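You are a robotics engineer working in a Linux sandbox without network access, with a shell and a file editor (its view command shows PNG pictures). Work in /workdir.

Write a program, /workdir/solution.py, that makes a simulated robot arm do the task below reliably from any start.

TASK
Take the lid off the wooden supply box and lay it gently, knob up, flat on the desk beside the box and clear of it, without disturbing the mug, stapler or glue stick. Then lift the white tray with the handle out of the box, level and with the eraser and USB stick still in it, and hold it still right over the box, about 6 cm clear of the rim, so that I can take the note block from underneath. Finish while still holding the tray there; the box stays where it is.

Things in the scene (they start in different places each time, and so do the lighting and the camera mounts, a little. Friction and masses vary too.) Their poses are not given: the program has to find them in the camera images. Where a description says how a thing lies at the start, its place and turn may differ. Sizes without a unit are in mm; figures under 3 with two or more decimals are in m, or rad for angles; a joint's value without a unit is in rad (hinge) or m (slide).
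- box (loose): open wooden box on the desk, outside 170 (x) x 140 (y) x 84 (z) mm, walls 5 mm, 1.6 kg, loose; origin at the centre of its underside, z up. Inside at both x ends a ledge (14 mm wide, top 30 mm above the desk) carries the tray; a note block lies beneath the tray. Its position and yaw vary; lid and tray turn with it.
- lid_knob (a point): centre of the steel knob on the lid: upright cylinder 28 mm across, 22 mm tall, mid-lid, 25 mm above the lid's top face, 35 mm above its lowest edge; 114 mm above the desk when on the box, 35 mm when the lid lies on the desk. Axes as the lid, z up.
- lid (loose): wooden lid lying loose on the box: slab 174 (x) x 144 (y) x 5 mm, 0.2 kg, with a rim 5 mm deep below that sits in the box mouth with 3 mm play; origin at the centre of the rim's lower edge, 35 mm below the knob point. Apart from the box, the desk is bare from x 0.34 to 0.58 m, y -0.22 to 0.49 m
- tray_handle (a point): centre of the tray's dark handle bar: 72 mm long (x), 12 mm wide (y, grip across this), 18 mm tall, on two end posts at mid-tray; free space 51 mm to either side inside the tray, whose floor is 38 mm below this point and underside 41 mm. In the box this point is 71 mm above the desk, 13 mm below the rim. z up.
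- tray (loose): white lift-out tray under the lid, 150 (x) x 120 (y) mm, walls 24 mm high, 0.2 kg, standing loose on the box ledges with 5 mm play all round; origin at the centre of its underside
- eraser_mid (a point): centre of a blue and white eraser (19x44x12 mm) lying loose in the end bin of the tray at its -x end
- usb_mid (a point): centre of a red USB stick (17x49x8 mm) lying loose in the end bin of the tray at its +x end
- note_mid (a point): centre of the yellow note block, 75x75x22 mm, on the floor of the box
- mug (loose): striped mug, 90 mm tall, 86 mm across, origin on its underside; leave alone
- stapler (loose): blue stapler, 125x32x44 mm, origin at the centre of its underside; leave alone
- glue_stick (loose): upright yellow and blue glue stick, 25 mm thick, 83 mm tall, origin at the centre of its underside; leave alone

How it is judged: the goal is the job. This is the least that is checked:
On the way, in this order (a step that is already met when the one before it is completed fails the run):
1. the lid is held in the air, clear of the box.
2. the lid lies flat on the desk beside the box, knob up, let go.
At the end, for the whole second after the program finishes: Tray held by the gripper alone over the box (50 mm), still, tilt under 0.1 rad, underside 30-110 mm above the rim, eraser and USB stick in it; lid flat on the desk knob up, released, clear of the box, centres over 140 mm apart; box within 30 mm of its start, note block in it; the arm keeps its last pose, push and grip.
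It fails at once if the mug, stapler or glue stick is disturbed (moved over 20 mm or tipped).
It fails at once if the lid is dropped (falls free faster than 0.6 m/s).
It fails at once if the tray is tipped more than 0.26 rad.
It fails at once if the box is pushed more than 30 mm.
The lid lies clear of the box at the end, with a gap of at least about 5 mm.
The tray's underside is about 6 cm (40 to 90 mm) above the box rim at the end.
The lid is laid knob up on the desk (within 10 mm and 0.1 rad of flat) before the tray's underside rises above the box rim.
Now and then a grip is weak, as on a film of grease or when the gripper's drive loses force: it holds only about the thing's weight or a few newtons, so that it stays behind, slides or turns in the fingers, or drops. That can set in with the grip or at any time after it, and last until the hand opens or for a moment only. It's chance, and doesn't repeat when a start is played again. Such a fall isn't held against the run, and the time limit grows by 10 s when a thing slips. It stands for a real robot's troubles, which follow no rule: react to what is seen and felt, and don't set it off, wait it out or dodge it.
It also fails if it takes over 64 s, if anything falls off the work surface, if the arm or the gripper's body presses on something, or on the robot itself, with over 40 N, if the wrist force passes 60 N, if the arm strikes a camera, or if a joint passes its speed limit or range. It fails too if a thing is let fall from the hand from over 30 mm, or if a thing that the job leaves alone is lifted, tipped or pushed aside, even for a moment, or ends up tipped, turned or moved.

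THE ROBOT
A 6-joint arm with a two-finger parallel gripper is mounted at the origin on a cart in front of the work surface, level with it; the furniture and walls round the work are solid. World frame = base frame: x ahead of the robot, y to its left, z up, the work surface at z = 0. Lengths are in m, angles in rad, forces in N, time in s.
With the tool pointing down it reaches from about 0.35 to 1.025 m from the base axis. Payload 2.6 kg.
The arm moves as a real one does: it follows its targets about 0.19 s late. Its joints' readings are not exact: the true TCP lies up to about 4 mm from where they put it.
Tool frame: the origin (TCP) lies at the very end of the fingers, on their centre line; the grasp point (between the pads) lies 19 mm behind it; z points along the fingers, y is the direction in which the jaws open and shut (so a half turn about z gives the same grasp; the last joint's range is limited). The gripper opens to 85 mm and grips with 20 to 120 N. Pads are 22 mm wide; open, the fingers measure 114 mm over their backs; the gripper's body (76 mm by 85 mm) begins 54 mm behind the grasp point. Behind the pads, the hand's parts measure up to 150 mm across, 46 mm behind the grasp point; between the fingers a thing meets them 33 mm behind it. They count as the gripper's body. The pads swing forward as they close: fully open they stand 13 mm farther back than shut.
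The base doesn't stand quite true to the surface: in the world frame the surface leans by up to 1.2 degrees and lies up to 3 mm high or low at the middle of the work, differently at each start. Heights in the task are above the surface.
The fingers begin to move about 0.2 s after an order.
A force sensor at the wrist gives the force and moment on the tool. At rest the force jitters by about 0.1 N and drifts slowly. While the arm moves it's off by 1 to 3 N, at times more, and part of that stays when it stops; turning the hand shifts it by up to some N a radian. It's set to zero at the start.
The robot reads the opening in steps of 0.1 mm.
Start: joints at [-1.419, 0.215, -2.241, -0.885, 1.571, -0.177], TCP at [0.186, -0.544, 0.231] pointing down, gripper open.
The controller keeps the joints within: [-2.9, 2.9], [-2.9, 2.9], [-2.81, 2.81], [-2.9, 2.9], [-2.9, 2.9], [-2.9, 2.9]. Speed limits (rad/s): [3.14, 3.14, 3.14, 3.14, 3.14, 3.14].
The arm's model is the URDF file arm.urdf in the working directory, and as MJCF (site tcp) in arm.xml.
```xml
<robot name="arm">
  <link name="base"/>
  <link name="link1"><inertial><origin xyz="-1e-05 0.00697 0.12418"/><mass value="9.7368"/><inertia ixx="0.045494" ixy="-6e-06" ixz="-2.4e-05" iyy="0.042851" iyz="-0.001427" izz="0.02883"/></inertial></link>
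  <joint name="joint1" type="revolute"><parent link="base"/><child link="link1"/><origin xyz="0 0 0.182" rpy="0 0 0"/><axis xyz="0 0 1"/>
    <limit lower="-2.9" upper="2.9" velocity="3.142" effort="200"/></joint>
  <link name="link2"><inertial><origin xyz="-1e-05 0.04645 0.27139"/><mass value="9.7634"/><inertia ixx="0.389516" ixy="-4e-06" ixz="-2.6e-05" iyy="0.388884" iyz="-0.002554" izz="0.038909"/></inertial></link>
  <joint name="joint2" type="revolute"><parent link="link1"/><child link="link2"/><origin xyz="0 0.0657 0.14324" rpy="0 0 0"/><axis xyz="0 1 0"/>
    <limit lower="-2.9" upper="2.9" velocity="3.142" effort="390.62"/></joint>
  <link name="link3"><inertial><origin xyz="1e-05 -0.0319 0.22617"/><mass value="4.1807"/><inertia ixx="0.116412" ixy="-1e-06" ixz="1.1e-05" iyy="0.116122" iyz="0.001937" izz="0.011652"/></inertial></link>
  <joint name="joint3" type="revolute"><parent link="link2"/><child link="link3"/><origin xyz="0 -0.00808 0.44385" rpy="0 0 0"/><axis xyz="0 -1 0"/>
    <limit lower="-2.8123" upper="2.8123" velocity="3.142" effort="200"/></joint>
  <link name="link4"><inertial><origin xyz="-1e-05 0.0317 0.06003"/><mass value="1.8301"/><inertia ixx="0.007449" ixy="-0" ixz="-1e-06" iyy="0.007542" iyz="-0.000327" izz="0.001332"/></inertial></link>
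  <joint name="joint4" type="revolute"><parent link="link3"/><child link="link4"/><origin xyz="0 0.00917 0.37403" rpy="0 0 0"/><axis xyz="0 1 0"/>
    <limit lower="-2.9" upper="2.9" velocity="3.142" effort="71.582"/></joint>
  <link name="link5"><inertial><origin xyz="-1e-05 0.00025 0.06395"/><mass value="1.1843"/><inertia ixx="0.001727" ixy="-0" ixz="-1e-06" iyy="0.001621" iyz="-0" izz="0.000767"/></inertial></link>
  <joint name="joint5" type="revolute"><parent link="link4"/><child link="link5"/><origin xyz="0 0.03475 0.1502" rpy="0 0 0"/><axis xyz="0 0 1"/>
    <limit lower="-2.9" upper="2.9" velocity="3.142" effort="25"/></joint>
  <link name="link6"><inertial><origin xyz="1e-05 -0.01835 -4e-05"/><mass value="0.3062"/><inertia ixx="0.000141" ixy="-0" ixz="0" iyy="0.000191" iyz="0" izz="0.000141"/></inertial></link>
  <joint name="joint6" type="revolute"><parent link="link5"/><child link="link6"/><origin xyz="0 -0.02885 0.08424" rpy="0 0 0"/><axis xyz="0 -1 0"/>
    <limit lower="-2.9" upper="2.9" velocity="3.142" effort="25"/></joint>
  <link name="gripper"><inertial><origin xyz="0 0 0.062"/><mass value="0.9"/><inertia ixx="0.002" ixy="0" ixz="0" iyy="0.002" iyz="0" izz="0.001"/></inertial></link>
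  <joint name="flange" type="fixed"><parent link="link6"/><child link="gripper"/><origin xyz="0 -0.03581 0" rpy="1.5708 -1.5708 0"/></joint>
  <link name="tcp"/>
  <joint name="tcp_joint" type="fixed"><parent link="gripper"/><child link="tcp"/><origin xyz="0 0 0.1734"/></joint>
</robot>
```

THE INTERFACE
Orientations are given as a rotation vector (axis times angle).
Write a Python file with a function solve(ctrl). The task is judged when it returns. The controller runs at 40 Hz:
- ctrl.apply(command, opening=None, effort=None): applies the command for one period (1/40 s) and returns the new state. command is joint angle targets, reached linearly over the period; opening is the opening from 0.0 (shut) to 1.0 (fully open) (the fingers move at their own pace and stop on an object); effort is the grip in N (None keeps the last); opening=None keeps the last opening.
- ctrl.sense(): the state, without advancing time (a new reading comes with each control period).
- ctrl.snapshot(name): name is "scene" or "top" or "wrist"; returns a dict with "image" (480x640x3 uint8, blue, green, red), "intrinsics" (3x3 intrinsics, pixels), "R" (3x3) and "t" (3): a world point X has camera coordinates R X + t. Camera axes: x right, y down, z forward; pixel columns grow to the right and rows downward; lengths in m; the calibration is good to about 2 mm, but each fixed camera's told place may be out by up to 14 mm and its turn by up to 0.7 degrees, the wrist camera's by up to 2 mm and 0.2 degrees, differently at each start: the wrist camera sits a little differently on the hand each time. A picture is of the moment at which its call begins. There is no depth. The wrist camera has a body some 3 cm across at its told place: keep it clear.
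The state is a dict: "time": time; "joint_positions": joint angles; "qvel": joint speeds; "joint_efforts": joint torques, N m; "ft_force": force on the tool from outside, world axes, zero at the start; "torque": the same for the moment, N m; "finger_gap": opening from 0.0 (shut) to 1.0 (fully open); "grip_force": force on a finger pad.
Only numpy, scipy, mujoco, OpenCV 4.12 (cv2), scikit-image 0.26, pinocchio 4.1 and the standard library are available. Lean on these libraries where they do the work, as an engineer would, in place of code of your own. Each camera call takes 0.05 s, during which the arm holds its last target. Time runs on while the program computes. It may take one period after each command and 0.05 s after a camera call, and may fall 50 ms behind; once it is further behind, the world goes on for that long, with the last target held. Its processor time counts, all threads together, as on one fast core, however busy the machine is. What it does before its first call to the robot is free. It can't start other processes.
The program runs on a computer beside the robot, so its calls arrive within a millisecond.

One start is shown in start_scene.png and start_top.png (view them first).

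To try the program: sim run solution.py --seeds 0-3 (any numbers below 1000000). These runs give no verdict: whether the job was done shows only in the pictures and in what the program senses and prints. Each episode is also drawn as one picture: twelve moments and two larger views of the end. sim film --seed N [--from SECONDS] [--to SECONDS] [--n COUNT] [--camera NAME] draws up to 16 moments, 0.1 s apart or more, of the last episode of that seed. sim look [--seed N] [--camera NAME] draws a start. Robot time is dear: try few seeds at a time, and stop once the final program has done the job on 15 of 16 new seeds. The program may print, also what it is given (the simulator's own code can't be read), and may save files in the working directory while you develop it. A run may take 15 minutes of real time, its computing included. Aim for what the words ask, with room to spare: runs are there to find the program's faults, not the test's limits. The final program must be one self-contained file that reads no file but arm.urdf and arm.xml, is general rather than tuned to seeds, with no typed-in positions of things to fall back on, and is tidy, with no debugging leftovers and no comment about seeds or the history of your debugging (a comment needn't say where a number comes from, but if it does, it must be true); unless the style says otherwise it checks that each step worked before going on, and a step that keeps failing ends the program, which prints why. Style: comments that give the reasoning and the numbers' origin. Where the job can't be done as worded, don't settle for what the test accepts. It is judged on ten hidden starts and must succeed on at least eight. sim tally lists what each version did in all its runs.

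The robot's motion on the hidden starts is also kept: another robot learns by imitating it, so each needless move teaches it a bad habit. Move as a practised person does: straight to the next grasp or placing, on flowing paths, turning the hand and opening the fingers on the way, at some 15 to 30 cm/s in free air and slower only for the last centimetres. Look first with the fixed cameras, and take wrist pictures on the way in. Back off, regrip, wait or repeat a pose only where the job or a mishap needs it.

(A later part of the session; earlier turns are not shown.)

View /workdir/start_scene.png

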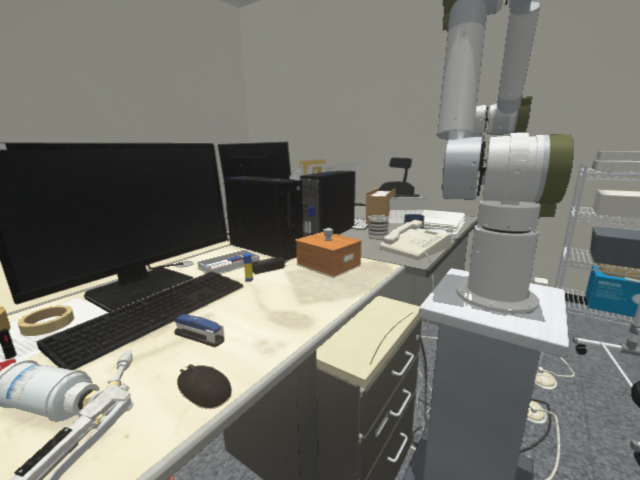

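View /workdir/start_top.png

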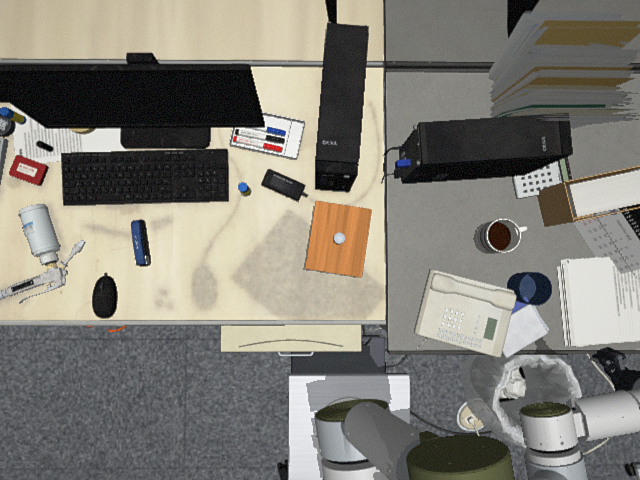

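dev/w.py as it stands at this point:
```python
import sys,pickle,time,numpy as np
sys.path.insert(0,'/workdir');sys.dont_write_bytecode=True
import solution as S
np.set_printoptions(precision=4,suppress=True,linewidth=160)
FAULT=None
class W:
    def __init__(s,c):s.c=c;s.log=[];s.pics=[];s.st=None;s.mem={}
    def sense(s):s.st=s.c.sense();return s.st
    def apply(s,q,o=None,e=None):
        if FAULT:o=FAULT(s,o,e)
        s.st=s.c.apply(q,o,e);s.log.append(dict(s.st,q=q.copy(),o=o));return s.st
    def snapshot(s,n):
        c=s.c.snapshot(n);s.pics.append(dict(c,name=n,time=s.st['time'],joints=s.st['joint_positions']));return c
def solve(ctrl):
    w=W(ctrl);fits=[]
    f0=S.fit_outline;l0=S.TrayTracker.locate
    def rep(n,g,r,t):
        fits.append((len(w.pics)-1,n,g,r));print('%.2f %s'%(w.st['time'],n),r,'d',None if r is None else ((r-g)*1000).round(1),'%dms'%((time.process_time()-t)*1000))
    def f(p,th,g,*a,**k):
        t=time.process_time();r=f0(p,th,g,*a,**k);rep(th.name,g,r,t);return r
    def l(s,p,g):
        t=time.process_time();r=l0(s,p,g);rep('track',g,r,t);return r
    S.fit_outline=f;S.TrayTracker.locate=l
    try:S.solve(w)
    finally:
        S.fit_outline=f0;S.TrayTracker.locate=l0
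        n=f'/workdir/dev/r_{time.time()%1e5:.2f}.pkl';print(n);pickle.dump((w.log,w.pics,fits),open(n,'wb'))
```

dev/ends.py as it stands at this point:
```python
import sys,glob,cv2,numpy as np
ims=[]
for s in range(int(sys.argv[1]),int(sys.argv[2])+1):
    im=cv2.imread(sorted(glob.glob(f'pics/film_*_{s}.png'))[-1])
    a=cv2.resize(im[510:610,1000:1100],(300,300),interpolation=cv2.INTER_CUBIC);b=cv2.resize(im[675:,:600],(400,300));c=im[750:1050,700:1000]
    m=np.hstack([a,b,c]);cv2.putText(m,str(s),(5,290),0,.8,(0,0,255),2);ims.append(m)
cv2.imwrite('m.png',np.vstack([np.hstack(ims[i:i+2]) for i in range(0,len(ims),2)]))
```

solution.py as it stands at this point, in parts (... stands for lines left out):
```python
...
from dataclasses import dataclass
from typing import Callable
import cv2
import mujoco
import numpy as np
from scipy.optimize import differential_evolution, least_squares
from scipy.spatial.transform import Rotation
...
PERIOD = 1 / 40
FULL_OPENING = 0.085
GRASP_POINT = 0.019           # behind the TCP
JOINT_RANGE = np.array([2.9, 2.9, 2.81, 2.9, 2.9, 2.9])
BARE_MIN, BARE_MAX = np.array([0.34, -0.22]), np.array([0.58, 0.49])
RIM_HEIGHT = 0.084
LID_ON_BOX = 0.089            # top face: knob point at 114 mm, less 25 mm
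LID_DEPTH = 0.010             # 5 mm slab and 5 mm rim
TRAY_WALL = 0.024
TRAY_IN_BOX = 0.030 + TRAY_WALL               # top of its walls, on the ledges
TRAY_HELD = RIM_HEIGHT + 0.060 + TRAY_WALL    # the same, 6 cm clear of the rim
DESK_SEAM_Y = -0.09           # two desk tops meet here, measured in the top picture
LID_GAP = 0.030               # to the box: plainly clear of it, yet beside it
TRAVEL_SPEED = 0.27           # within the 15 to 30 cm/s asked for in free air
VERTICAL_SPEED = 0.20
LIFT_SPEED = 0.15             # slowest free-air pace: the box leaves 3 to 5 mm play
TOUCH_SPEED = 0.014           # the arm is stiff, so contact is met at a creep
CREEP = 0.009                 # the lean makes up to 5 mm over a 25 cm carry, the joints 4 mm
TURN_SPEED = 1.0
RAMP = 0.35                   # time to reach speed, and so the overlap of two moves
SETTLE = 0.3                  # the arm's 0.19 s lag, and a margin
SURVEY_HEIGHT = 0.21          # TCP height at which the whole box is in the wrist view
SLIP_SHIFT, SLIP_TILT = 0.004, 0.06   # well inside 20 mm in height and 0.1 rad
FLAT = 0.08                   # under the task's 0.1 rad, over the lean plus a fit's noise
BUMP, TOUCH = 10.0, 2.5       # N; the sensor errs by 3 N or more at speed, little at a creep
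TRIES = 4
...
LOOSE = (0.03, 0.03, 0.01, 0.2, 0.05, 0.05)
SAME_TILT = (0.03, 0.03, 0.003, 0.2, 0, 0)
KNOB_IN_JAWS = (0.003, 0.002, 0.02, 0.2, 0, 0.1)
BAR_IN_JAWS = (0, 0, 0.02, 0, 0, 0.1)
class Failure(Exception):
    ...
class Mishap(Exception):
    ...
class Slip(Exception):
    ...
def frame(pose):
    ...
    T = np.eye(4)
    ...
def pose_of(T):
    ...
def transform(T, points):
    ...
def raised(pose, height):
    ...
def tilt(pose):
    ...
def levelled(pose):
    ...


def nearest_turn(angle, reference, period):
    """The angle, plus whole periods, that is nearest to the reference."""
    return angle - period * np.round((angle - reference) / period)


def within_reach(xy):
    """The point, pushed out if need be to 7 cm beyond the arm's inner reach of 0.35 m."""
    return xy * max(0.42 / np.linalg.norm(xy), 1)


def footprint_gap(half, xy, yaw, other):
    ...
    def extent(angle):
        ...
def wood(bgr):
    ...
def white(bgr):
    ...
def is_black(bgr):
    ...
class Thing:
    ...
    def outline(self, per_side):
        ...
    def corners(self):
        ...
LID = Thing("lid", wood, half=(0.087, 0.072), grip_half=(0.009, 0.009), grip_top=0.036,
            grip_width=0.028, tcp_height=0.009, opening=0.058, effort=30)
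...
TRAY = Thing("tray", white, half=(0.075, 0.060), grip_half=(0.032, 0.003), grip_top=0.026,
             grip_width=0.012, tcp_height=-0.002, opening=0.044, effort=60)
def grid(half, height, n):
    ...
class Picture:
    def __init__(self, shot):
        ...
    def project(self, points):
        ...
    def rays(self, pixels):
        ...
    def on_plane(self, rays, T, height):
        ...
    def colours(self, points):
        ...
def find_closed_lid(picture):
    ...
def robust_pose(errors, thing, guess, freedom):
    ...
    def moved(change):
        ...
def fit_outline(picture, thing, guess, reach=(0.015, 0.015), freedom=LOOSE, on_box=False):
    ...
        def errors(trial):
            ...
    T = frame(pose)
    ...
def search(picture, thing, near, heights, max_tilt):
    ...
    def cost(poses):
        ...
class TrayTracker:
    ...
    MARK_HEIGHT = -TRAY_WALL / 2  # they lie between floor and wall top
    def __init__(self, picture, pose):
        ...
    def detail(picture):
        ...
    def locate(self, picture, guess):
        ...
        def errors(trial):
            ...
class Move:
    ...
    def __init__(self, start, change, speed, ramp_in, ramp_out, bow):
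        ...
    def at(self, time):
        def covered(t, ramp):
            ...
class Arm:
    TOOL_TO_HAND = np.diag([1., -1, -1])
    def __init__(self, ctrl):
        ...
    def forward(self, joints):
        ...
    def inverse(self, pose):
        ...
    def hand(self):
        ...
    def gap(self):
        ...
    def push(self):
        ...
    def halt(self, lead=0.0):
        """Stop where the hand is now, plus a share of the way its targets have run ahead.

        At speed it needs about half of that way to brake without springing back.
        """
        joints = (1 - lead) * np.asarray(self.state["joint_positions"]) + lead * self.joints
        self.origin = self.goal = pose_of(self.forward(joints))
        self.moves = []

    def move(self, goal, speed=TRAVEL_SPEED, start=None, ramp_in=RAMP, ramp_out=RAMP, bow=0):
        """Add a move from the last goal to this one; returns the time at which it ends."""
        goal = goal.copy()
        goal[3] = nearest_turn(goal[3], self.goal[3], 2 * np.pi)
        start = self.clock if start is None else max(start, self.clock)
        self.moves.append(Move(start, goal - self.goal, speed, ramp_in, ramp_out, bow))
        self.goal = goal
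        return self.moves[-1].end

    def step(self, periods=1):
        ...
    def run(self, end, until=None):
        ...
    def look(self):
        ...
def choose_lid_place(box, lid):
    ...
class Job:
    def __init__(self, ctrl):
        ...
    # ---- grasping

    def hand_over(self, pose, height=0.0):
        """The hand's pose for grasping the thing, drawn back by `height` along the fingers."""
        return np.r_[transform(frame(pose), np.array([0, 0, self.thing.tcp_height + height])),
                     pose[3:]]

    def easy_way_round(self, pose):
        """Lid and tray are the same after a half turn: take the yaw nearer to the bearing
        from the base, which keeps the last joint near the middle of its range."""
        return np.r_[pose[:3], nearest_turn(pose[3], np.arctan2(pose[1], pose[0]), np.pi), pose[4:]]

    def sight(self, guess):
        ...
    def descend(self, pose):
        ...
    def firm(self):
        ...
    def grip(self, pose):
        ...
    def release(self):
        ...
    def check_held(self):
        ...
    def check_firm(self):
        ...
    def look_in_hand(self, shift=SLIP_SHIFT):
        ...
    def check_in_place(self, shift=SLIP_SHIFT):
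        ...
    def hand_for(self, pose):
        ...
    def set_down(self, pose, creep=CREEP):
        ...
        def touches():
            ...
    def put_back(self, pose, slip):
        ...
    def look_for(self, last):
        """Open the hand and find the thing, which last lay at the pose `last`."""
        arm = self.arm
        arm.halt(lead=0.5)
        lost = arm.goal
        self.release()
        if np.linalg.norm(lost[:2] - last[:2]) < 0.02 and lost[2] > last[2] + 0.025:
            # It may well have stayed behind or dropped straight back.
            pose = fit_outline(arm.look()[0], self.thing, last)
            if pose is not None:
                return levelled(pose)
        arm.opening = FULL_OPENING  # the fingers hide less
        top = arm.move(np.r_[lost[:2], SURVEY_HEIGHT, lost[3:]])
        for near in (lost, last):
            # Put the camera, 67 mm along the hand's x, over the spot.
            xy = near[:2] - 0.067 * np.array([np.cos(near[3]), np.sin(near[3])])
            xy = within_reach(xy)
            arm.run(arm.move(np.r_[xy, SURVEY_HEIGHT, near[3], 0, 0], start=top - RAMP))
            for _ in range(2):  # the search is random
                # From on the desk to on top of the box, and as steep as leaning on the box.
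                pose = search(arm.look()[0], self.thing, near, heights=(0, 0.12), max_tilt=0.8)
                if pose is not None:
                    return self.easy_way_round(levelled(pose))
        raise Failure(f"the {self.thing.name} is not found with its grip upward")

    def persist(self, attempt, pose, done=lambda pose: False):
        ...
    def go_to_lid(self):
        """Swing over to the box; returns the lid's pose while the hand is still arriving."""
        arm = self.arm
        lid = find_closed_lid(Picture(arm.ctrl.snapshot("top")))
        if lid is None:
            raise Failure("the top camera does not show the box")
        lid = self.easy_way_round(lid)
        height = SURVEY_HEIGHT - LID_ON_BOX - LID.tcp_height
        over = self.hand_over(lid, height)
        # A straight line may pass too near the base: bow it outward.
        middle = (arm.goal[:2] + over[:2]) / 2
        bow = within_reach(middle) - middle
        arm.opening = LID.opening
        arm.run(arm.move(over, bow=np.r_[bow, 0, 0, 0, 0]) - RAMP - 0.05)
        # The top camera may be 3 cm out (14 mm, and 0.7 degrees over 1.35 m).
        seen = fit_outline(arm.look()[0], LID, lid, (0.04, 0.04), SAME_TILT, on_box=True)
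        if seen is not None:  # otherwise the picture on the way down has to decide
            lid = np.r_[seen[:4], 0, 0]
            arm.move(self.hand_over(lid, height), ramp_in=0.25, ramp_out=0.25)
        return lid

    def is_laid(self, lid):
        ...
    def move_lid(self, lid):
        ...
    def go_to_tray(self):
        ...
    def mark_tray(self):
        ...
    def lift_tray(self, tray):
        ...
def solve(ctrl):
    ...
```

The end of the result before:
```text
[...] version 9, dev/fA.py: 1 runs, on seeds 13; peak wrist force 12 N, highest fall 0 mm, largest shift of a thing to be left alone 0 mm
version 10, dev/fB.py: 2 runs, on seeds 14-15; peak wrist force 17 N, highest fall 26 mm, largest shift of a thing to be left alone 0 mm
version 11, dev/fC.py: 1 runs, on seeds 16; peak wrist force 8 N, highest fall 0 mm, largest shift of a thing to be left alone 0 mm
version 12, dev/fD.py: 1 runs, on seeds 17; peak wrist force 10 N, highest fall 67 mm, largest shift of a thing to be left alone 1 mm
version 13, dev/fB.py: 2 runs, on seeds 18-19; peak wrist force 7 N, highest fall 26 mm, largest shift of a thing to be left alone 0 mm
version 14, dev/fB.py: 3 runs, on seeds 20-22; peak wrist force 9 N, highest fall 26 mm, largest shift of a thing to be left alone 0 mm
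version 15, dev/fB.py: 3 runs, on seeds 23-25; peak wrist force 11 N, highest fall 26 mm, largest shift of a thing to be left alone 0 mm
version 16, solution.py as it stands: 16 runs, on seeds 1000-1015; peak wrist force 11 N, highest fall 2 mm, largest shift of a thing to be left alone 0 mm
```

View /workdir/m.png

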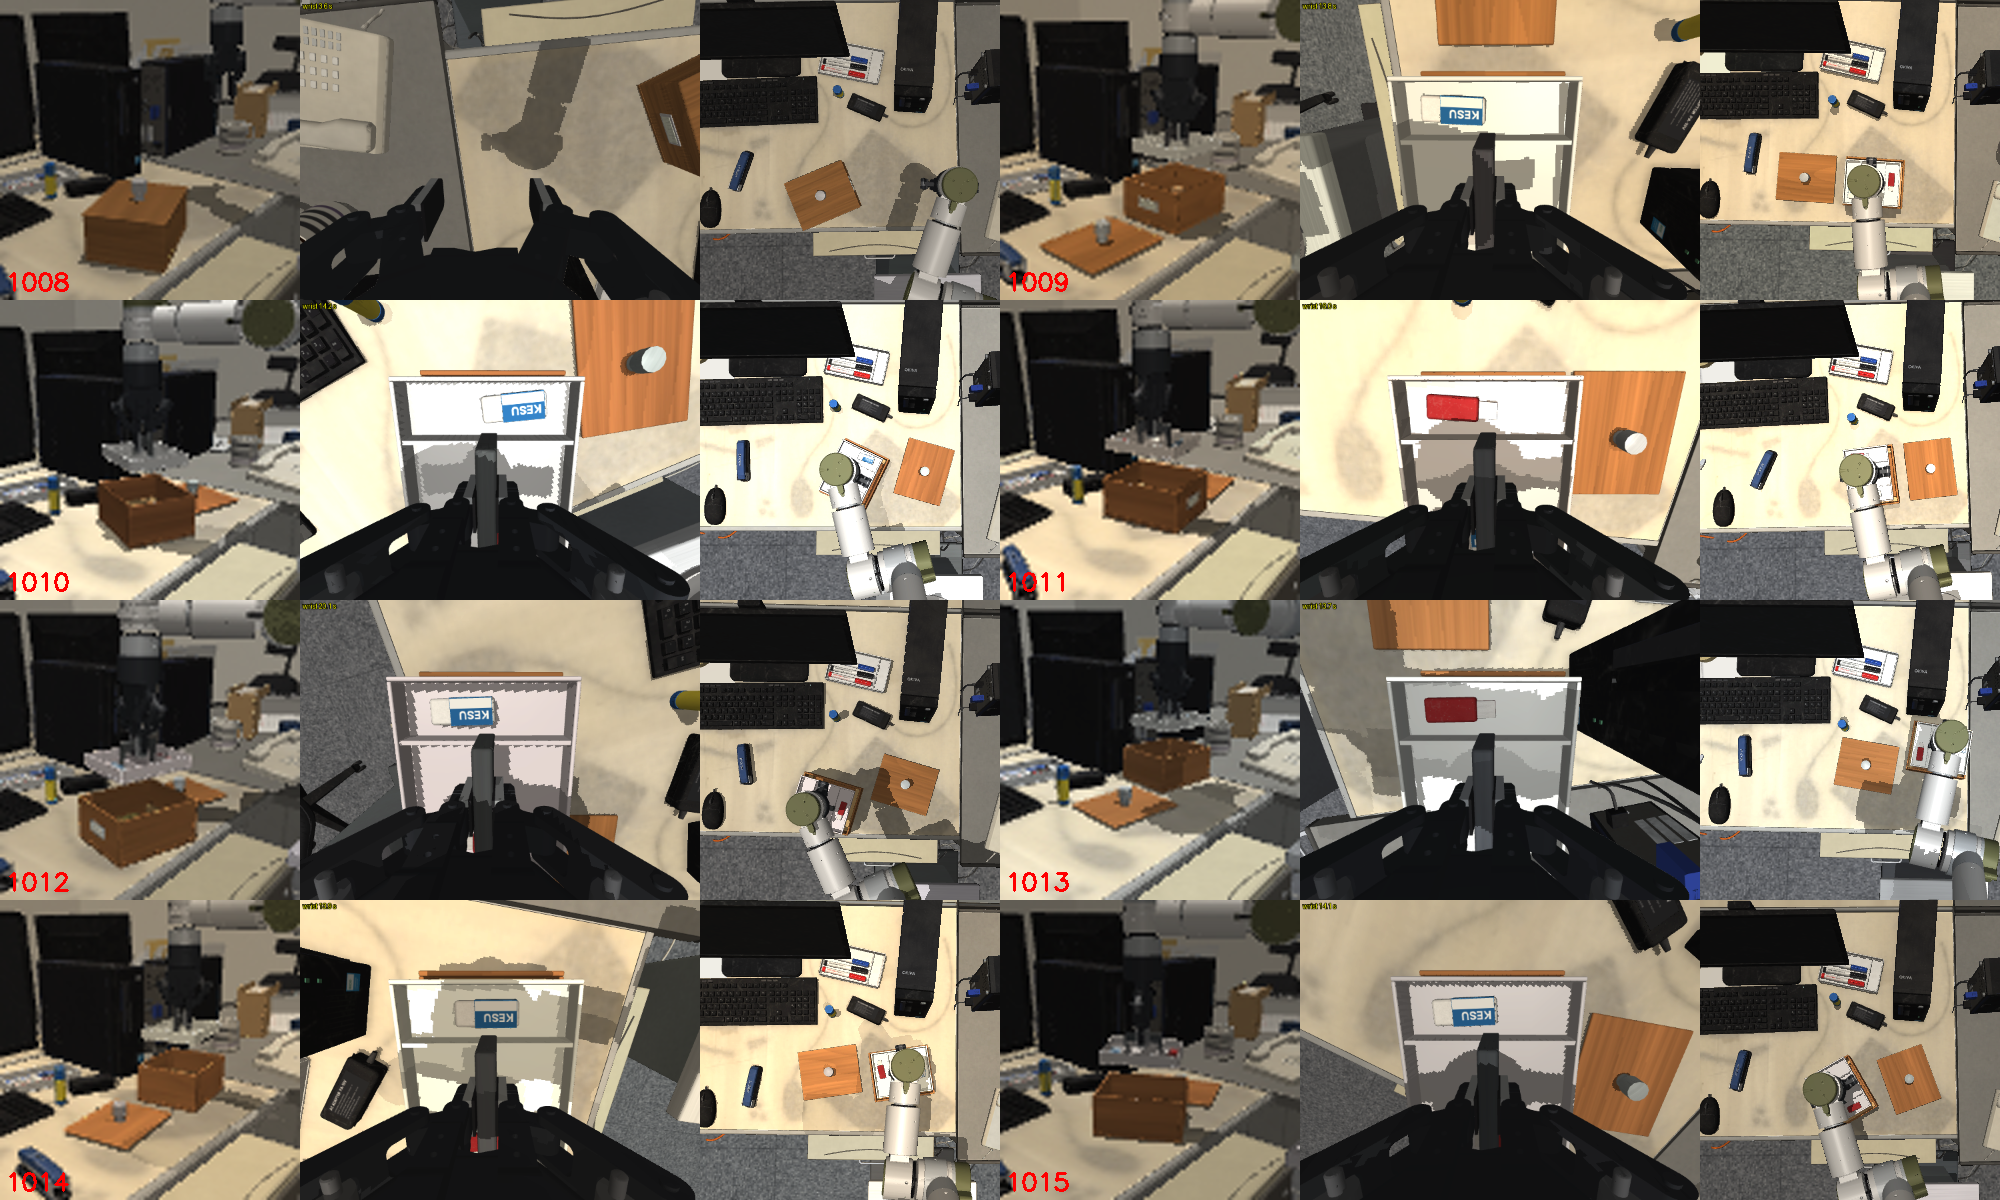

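```bash
cd /workdir; sim film --seed 1012 --from 11 --to 14.4 --n 16 --camera wrist | tee dev/o.txt; cp $(grep -o '/workdir.*png' dev/o.txt) m.png
python3 - <<'E'
s=open('solution.py').read()
def rep(a,b):
    global s
    assert s.count(a)==1,a
    s=s.replace(a,b)
rep('''def within_reach''','''def facing_out(pose, period):
    """The pose with its yaw, by whole periods, nearest to its bearing from the base.

    That keeps the last joint near the middle of its range. The period is a whole turn
    for the hand, and half a turn for choosing which way round to grasp.
    """
    yaw = nearest_turn(pose[3], np.arctan2(pose[1], pose[0]), period)
    return np.r_[pose[:3], yaw, pose[4:]]


def within_reach''')
i=s.index('    def easy_way_round');j=s.index('    def sight');s=s[:i]+s[j:]
rep('self.easy_way_round(levelled(pose))','facing_out(levelled(pose), np.pi)')
rep('self.easy_way_round(lid)','facing_out(lid, np.pi)')
rep('''        goal = goal.copy()
        goal[3] = nearest_turn(goal[3], self.goal[3], 2 * np.pi)
''','''        goal = facing_out(goal, 2 * np.pi)
''')
rep('self.goal = pose_of(self.forward(joints))','self.goal = facing_out(pose_of(self.forward(joints)), 2 * np.pi)')
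open('solution.py','w').write(s)
E
cat > dev/sweep.py <<'E'
# kinematic sweep of the nominal path over box poses, no simulator
import sys,numpy as np,itertools
sys.path.insert(0,'.');sys.dont_write_bytecode=True
import solution as S
from multiprocessing import Pool
S.PERIOD=.075
class C:
    def __init__(s):s.q=[np.array([-1.419,0.215,-2.241,-0.885,1.571,-0.177])]
    def sense(s):return dict(joint_positions=s.q[-1])
    def apply(s,q,o,e):s.q.append(q);return s.sense()
    def snapshot(s,n):return None
def one(a):
    x,y,w=a;c=C();lid=np.array([x,y,.089,w,0,0]);S.Picture=lambda s:None;S.find_closed_lid=lambda p:lid;S.fit_outline=lambda p,t,g,*a,**k:g
    try:
        J=S.Job(c);A=J.arm;lid=J.go_to_lid();A.run(A.move(J.hand_over(lid)));J.box=np.r_[x,y,0,lid[3],0,0];p=S.choose_lid_place(J.box,lid)
        for g in (S.raised(lid,.045),S.raised(p,.124),p):A.run(A.move(J.hand_over(g)))
        t=J.go_to_tray();A.run(A.move(J.hand_over(t)));A.run(A.move(J.hand_over(t,.114)))
        return np.r_[np.abs(c.q).max(0),p[1],abs(p[3]-lid[3])]
    except S.Failure as f:print(a,f);return np.zeros(8)
r=np.array(Pool(4).map(one,list(itertools.product([.405,.46,.54],np.arange(-.12,.38,.06),np.linspace(0,np.pi,12,endpoint=False)))));print(len(r),r.max(0).round(2),r.min(0).round(2))
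E
python3 dev/sweep.py; sim run dev/w.py --seeds 1008; sim run dev/w.py --seeds 1012
```

View /workdir/m.png

```text
picture: /workdir/pics/part_0_1012.png
324 [1.42 0.94 2.79 2.06 1.57 2.52 0.4  1.57] [1.42 0.81 2.51 1.47 1.57 0.18 0.   0.  ]
seed 1008: ran (14.52 s)
  peaks (forces smoothed over 0.04 s; joint_speed as a share of its limit): {'wrist_N': 12.34, 'joint_speed': 0.35}
  printed:
    3.33 lid [0.3911 0.2948 0.0902 1.9703 0.     0.    ] d [-18.6  -0.4   1.2  12.2   0.    0. ] 16ms
    3.70 lid [ 0.3929  0.2948  0.0909  1.9726  0.007  -0.0219] d [  1.7  -0.1   0.6   2.4   7.  -21.9] 10ms
    4.42 lid [0.3934 0.2955 0.0908 1.9733 0.     0.    ] d [ 0.6  0.7 -0.   0.7  0.   0. ] 4ms
    5.45 lid [ 0.3899  0.294   0.1084  1.9739 -0.0087  0.007 ] d [-0.3 -0.1  0.3  0.3 -4.7 -2. ] 7ms
    6.12 lid [ 0.4276  0.1948  0.1343  1.976  -0.0083  0.0031] d [-0.3 -0.2  0.4 -1.1 -6.9 -3. ] 4ms
    8.43 lid [ 0.4601  0.0995  0.0112  1.9728  0.0086 -0.0218] d [ -0.2  -0.3   1.5  -0.9   9.1 -20.5] 10ms
    9.90 tray [ 0.3903  0.2971  0.0575  1.9724  0.0052 -0.0199] d [ -3.1   1.6   1.6  -0.9   5.2 -19.9] 17ms
    10.53 tray [0.3908 0.2982 0.0572 1.9725 0.     0.    ] d [ 0.5  1.1 -0.3  0.1  0.   0. ] 8ms
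    11.72 track [0.3918 0.2989 0.0828 1.9726 0.0034 0.0051] d [-0.   0.1  0.9  0.   4.6  2. ] 3ms
    12.72 track [0.3927 0.2956 0.1686 1.9729 0.0011 0.0043] d [-0.   0.   0.4 -0.   2.4  1. ] 3ms
    13.22 track [0.3934 0.2955 0.1695 1.9729 0.0009 0.0025] d [-0.   0.   0.4  0.   1.5  0.6] 4ms
    Done: the lid is on the desk and the tray is held over the box.
    /workdir/dev/r_19391.65.pkl
seed 1008 drawn, picture: /workdir/pics/film_44_1008.png
1 run
seed 1012: ran (14.4 s)
  peaks (forces smoothed over 0.04 s; joint_speed as a share of its limit): {'wrist_N': 10.61, 'joint_speed': 0.39}
  printed:
    3.33 lid [0.3851 0.2942 0.0864 1.3172 0.     0.    ] d [-20.   -4.2  -2.6  22.1   0.    0. ] 11ms
    3.70 lid [ 0.3874  0.2947  0.0869  1.3197 -0.0204 -0.0009] d [  2.3   0.4   0.6   2.5 -20.4  -0.9] 9ms
    4.42 lid [0.3877 0.2947 0.0871 1.3213 0.     0.    ] d [0.3 0.  0.1 1.6 0.  0. ] 7ms
    5.45 lid [ 0.3817  0.2925  0.1039  1.3189 -0.024   0.0169] d [ -1.6   0.4   0.4  -1.3 -18.9   4.8] 9ms
    6.22 lid [ 0.418   0.1629  0.1299  1.3204 -0.0202  0.0136] d [ -1.5   0.2   0.5  -0.1 -18.5   4.7] 9ms
    8.22 lid [ 0.443   0.0676  0.0117  1.3193 -0.0178 -0.0089] d [ -1.5   0.4   1.3  -1.1 -16.8  -7.1] 12ms
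    9.78 tray [ 0.3869  0.2939  0.0537  1.3214 -0.0276 -0.0025] d [ -0.8  -0.8   1.6   0.2 -27.6  -2.5] 9ms
    10.40 tray [0.387  0.2935 0.0529 1.3184 0.     0.    ] d [ 0.2 -0.5 -0.8 -3.   0.   0. ] 7ms
    11.60 track [0.3888 0.2944 0.0778 1.3186 0.0008 0.0014] d [ 0.   0.  -0.  -0.   1.1 -0.3] 2ms
    12.60 track [ 0.387   0.2943  0.1643  1.3202 -0.0049  0.004 ] d [-0.  -0.1 -0.3 -0.  -4.   1. ] 1ms
    13.10 track [ 0.3875  0.2946  0.1655  1.3202 -0.0034  0.0023] d [-0.  -0.1  0.1 -0.  -3.1  0.8] 2ms
    Done: the lid is on the desk and the tray is held over the box.
    /workdir/dev/r_19406.16.pkl
seed 1012 drawn, picture: /workdir/pics/film_45_1012.png
1 run
```

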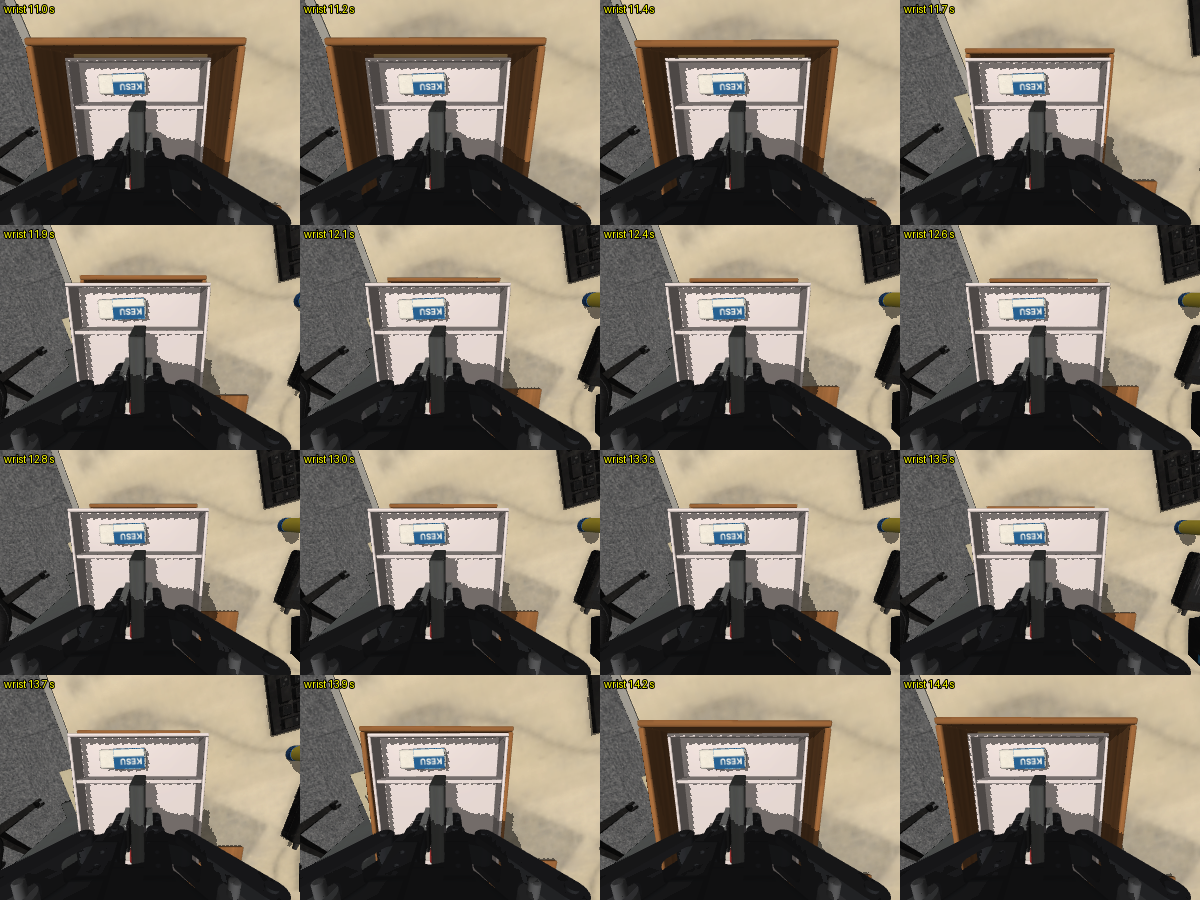

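```bash
cd /workdir; python3 - <<'E'
import cv2,numpy as np
im=cv2.imread('pics/part_0_1012.png',0);F=[im[r*225:r*225+225,c*300:c*300+300].copy() for r in range(4) for c in range(4)]
m=np.zeros_like(F[0]);m[68:115,85:195]=1;p=cv2.goodFeaturesToTrack(F[3],40,.02,4,mask=m)
for f in F:
    q,_,_=cv2.calcOpticalFlowPyrLK(F[3],f,p,None,winSize=(9,9),maxLevel=1);A,_=cv2.estimateAffinePartial2D(p,q,method=cv2.LMEDS);print(round((1/np.hypot(*A[0,:2])-1)*150,1),end=' ')
print('mm sunk')
E
sim run solution.py --seeds 2000-2007 | grep -v drawn; python3 dev/ends.py 2000 2007
```

View /workdir/m.png

```text
-0.1 -0.0 -0.7 0.0 -1.0 -0.3 -2.5 -2.3 3.3 3.3 3.3 4.0 -2.1 -0.8 -0.4 3.9 mm sunk
seed 2000: ran (16.1 s)
  peaks (forces smoothed over 0.04 s; joint_speed as a share of its limit): {'wrist_N': 11.08, 'joint_speed': 0.34}
  printed:
    the grip on the lid has lost its force: gripping it again
    Done: the lid is on the desk and the tray is held over the box.
seed 2001: ran (14.05 s)
  peaks (forces smoothed over 0.04 s; joint_speed as a share of its limit): {'wrist_N': 8.63, 'joint_speed': 0.34}
  printed:
    Done: the lid is on the desk and the tray is held over the box.
seed 2002: ran (14.77 s)
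  peaks (forces smoothed over 0.04 s; joint_speed as a share of its limit): {'wrist_N': 10.98, 'joint_speed': 0.36}
  printed:
    Done: the lid is on the desk and the tray is held over the box.
seed 2003: ran (14.2 s)
  peaks (forces smoothed over 0.04 s; joint_speed as a share of its limit): {'wrist_N': 9.99, 'joint_speed': 0.36}
  printed:
    Done: the lid is on the desk and the tray is held over the box.
seed 2004: ran (13.82 s)
  peaks (forces smoothed over 0.04 s; joint_speed as a share of its limit): {'wrist_N': 7.66, 'joint_speed': 0.29}
  printed:
    Done: the lid is on the desk and the tray is held over the box.
seed 2005: ran (14.42 s)
  peaks (forces smoothed over 0.04 s; joint_speed as a share of its limit): {'wrist_N': 11.96, 'joint_speed': 0.42}
  printed:
    Done: the lid is on the desk and the tray is held over the box.
seed 2006: ran (14.17 s)
  peaks (forces smoothed over 0.04 s; joint_speed as a share of its limit): {'wrist_N': 12.05, 'joint_speed': 0.41}
  printed:
    Done: the lid is on the desk and the tray is held over the box.
seed 2007: ran (13.85 s)
  peaks (forces smoothed over 0.04 s; joint_speed as a share of its limit): {'wrist_N': 6.19, 'joint_speed': 0.24}
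  printed:
    Done: the lid is on the desk and the tray is held over the box.
8 run
```

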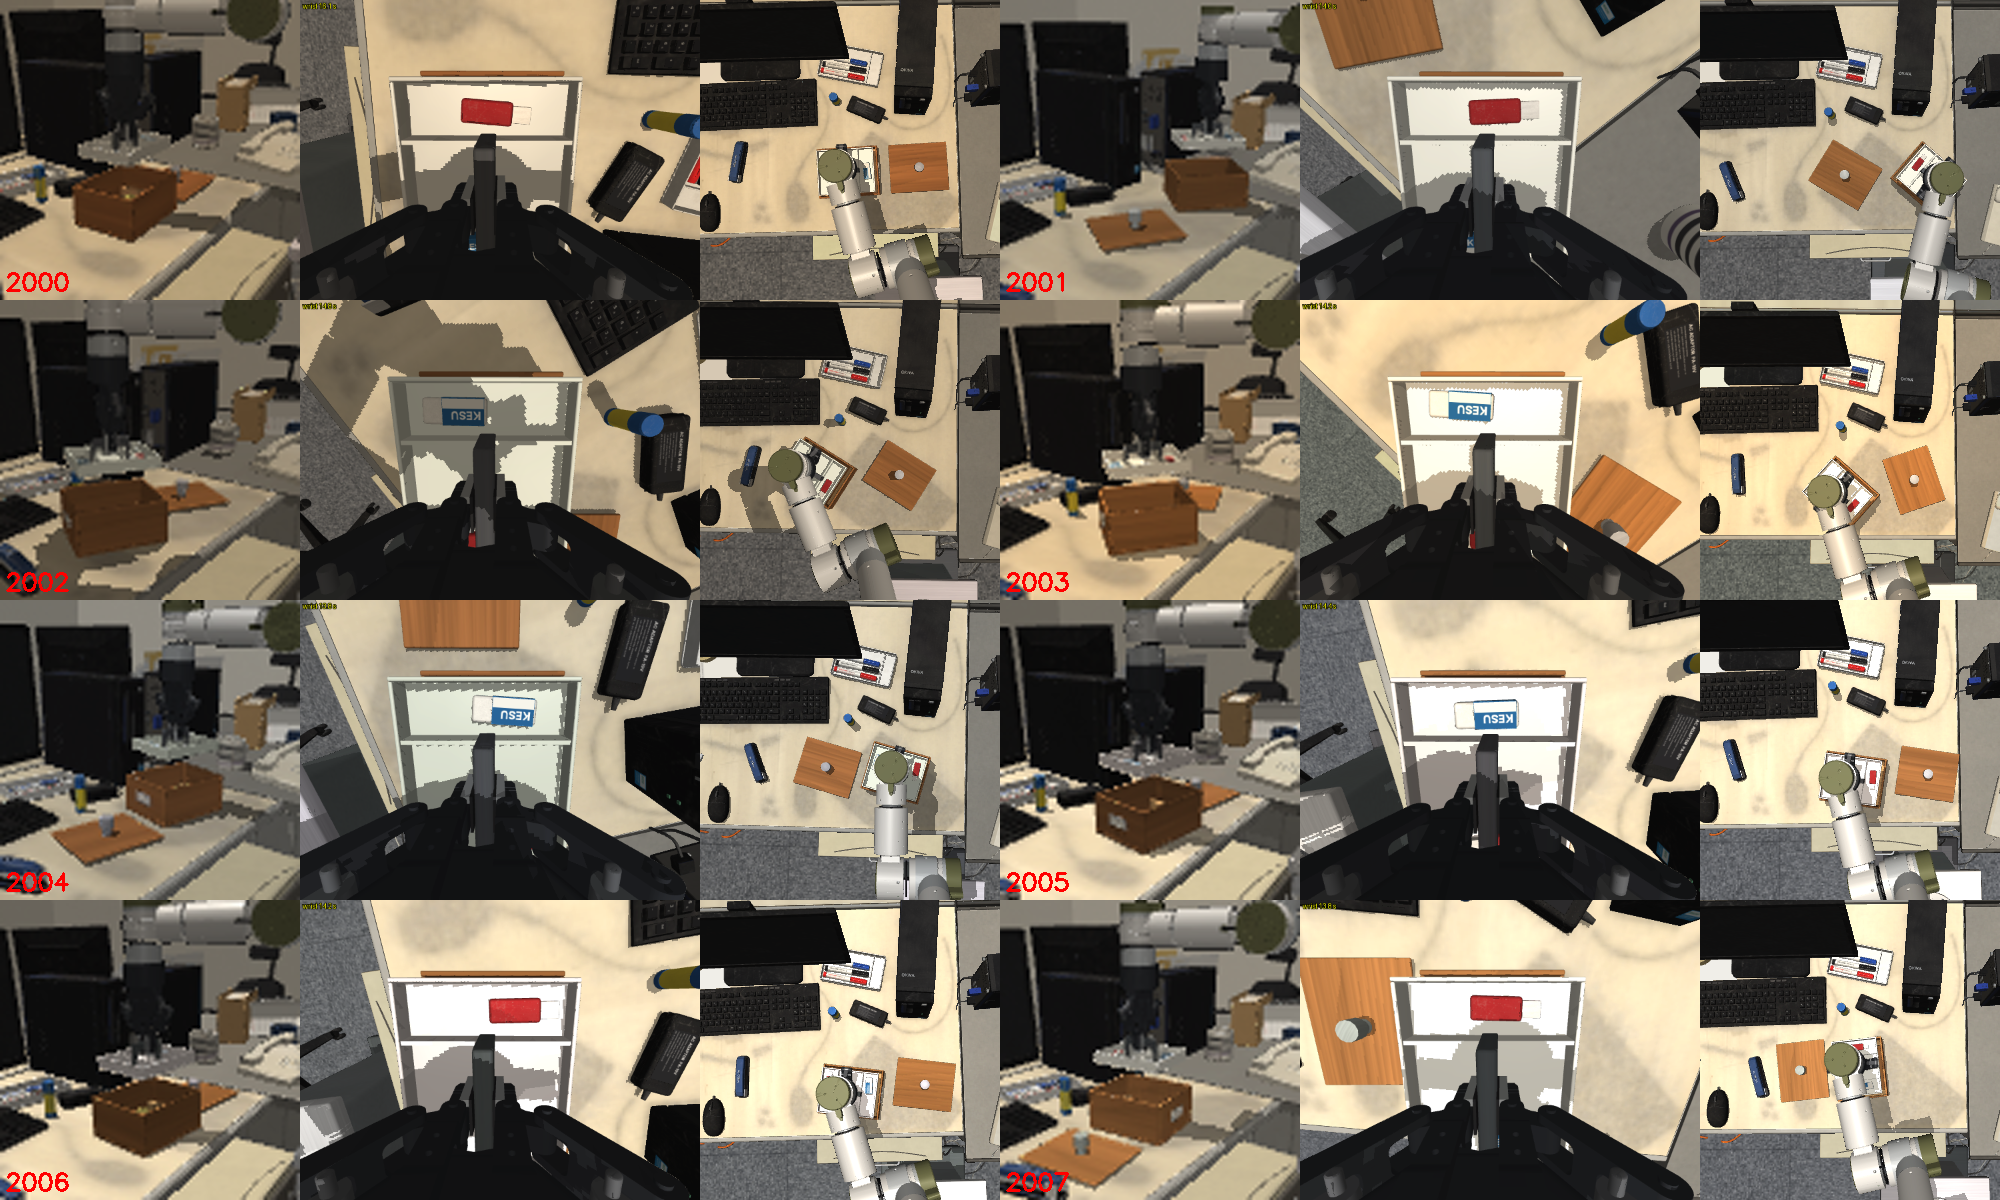

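```bash
cd /workdir; sim run solution.py --seeds 2008-2015 | grep -v drawn; python3 dev/ends.py 2008 2015; sim tally | tail -2; sed -n 1,62p solution.py
```

View /workdir/m.png

```text
seed 2008: ran (13.65 s)
  peaks (forces smoothed over 0.04 s; joint_speed as a share of its limit): {'wrist_N': 8.22, 'joint_speed': 0.34}
  printed:
    Done: the lid is on the desk and the tray is held over the box.
seed 2009: ran (13.95 s)
  peaks (forces smoothed over 0.04 s; joint_speed as a share of its limit): {'wrist_N': 6.87, 'joint_speed': 0.32}
  printed:
    Done: the lid is on the desk and the tray is held over the box.
seed 2010: ran (14.07 s)
  peaks (forces smoothed over 0.04 s; joint_speed as a share of its limit): {'wrist_N': 9.84, 'joint_speed': 0.37}
  printed:
    Done: the lid is on the desk and the tray is held over the box.
seed 2011: ran (13.7 s)
  peaks (forces smoothed over 0.04 s; joint_speed as a share of its limit): {'wrist_N': 6.78, 'joint_speed': 0.27}
  printed:
    Done: the lid is on the desk and the tray is held over the box.
seed 2012: ran (13.22 s)
  peaks (forces smoothed over 0.04 s; joint_speed as a share of its limit): {'wrist_N': 10.51, 'joint_speed': 0.37}
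  printed:
    Done: the lid is on the desk and the tray is held over the box.
seed 2013: ran (13.9 s)
  peaks (forces smoothed over 0.04 s; joint_speed as a share of its limit): {'wrist_N': 7.36, 'joint_speed': 0.31}
  printed:
    Done: the lid is on the desk and the tray is held over the box.
seed 2014: ran (14.3 s)
  peaks (forces smoothed over 0.04 s; joint_speed as a share of its limit): {'wrist_N': 10.59, 'joint_speed': 0.36}
  printed:
    Done: the lid is on the desk and the tray is held over the box.
seed 2015: ran (13.85 s)
  peaks (forces smoothed over 0.04 s; joint_speed as a share of its limit): {'wrist_N': 7.05, 'joint_speed': 0.35}
  printed:
    Done: the lid is on the desk and the tray is held over the box.
8 run
version 16, solution.py: 16 runs, on seeds 1000-1015; peak wrist force 11 N, highest fall 2 mm, largest shift of a thing to be left alone 0 mm
version 17, solution.py as it stands: 16 runs, on seeds 2000-2015; peak wrist force 12 N, highest fall 0 mm, largest shift of a thing to be left alone 0 mm
"""Lay the supply box's lid on the desk, then lift the tray and hold it over the box.

The top camera finds the box; wrist pictures taken on the way in correct each
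grasp. The wrist camera's pose comes from the same joint readings as the TCP's,
so their error all but cancels. Moves overlap and add up, which rounds the
corners of a path and lets a correction join a move that is under way.

A pose is (x, y, z, yaw, tilt about world x, tilt about world y) of a frame with
z up. The hand's frame is at the TCP, with the jaws along y and the camera at +x.
"""
from dataclasses import dataclass
from typing import Callable

import cv2
import mujoco
import numpy as np
from scipy.optimize import differential_evolution, least_squares
from scipy.spatial.transform import Rotation

cv2.setNumThreads(1)  # the time of all threads is charged, so more gain nothing

# From the task description.
PERIOD = 1 / 40
FULL_OPENING = 0.085
GRASP_POINT = 0.019           # behind the TCP
JOINT_RANGE = np.array([2.9, 2.9, 2.81, 2.9, 2.9, 2.9])
BARE_MIN, BARE_MAX = np.array([0.34, -0.22]), np.array([0.58, 0.49])
RIM_HEIGHT = 0.084
LID_ON_BOX = 0.089            # top face: knob point at 114 mm, less 25 mm
LID_DEPTH = 0.010             # 5 mm slab and 5 mm rim
TRAY_WALL = 0.024
TRAY_IN_BOX = 0.030 + TRAY_WALL               # top of its walls, on the ledges
TRAY_HELD = RIM_HEIGHT + 0.060 + TRAY_WALL    # the same, 6 cm clear of the rim

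DESK_SEAM_Y = -0.09           # two desk tops meet here, measured in the top picture
LID_GAP = 0.030               # to the box: plainly clear of it, yet beside it
TRAVEL_SPEED = 0.27           # within the 15 to 30 cm/s asked for in free air
VERTICAL_SPEED = 0.20
LIFT_SPEED = 0.15             # slowest free-air pace: the box leaves 3 to 5 mm play
TOUCH_SPEED = 0.014           # the arm is stiff, so contact is met at a creep
CREEP = 0.009                 # the lean makes up to 5 mm over a 25 cm carry, the joints 4 mm
TURN_SPEED = 1.0
RAMP = 0.35                   # time to reach speed, and so the overlap of two moves
SETTLE = 0.3                  # the arm's 0.19 s lag, and a margin
SURVEY_HEIGHT = 0.21          # TCP height at which the whole box is in the wrist view
SLIP_SHIFT, SLIP_TILT = 0.004, 0.06   # well inside 20 mm in height and 0.1 rad
FLAT = 0.08                   # under the task's 0.1 rad, over the lean plus a fit's noise
BUMP, TOUCH = 10.0, 2.5       # N; the sensor errs by 3 N or more at speed, little at a creep
TRIES = 4

# How far a fit may expect each pose entry to be off; 0 fixes it. Flat pads let the bar
# only sink and pitch, and the knob also spin: fitting no more keeps the noise down.
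LOOSE = (0.03, 0.03, 0.01, 0.2, 0.05, 0.05)
SAME_TILT = (0.03, 0.03, 0.003, 0.2, 0, 0)
KNOB_IN_JAWS = (0.003, 0.002, 0.02, 0.2, 0, 0.1)
BAR_IN_JAWS = (0, 0, 0.02, 0, 0, 0.1)


class Failure(Exception):
    """The job cannot go on."""
```

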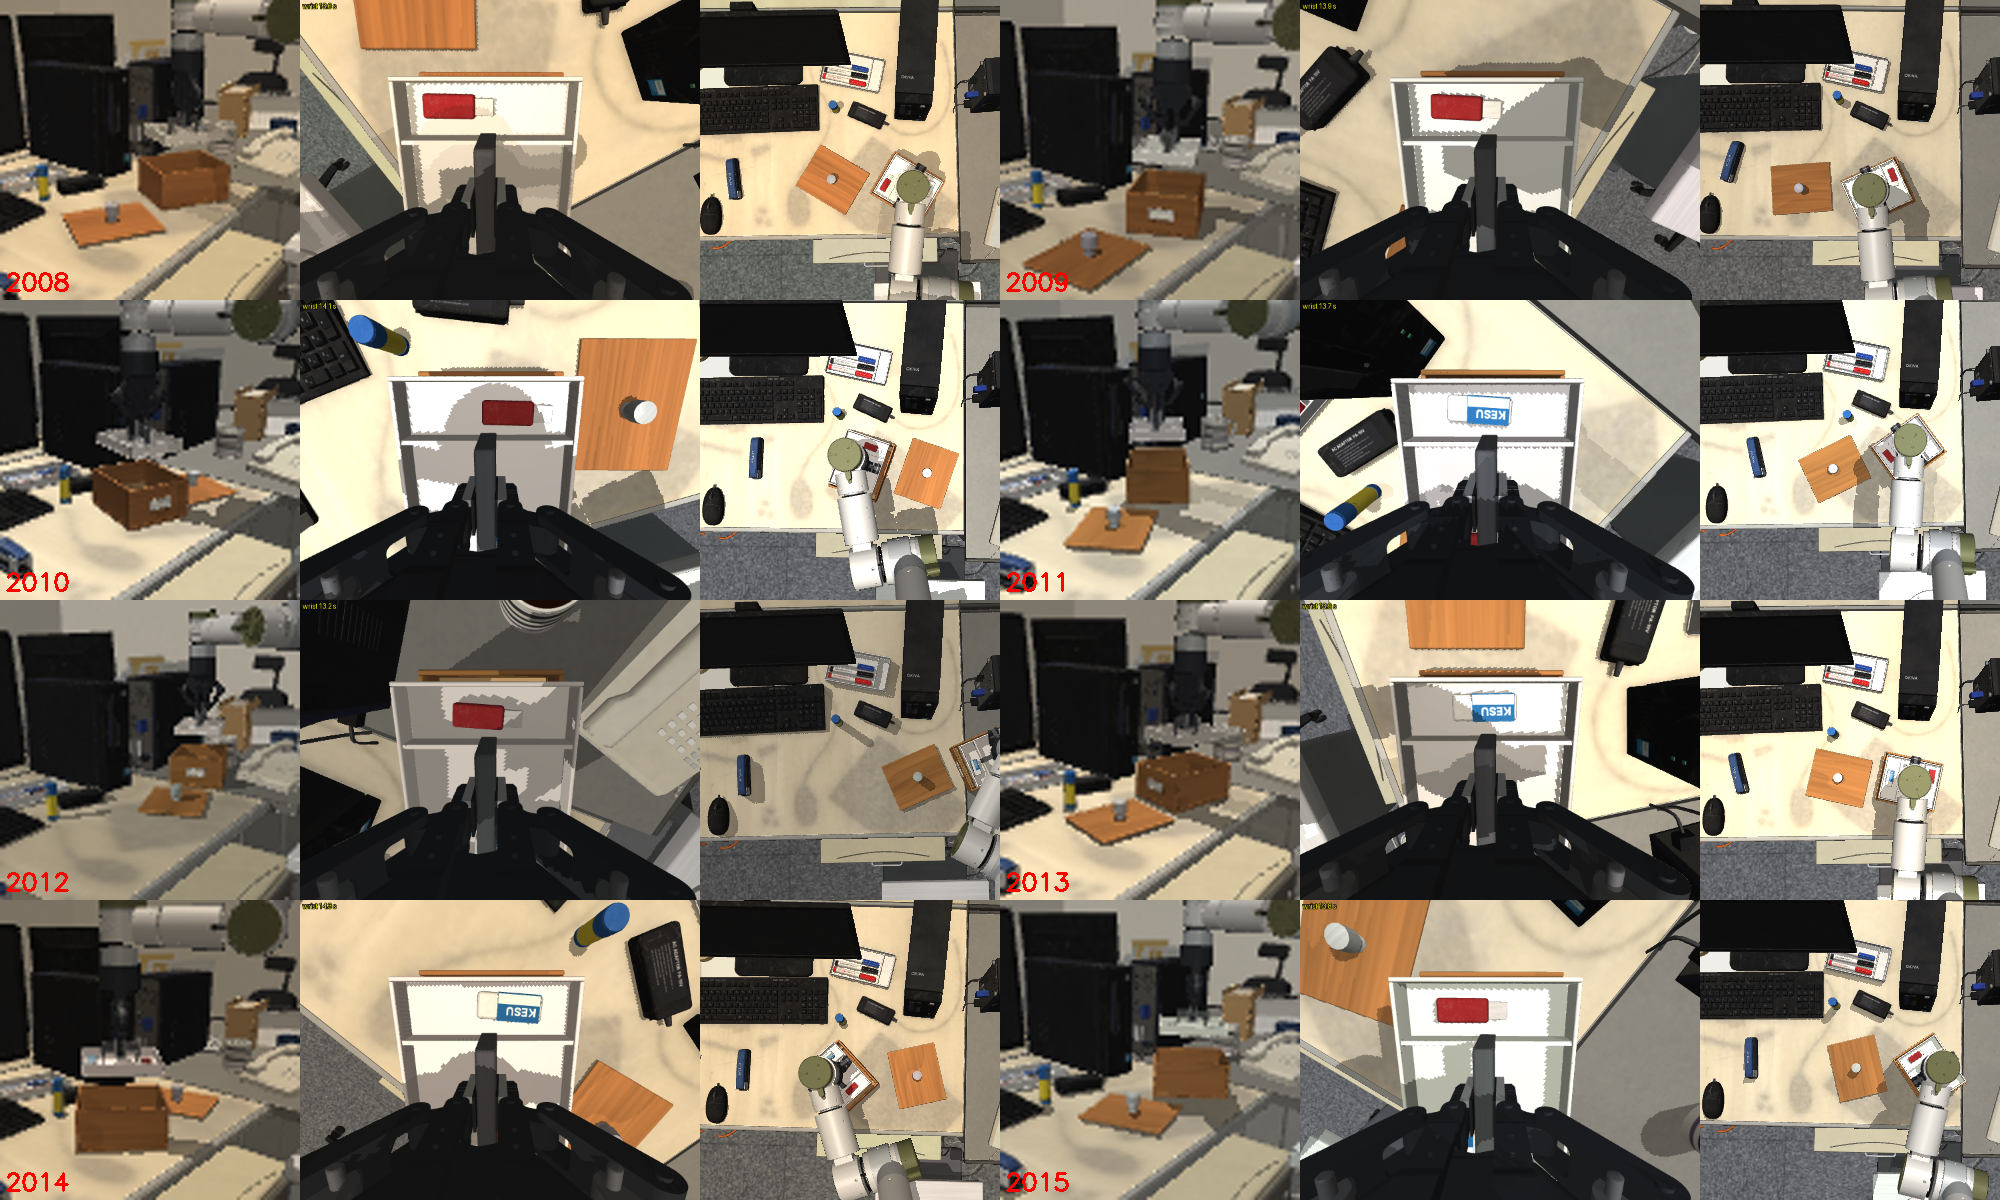

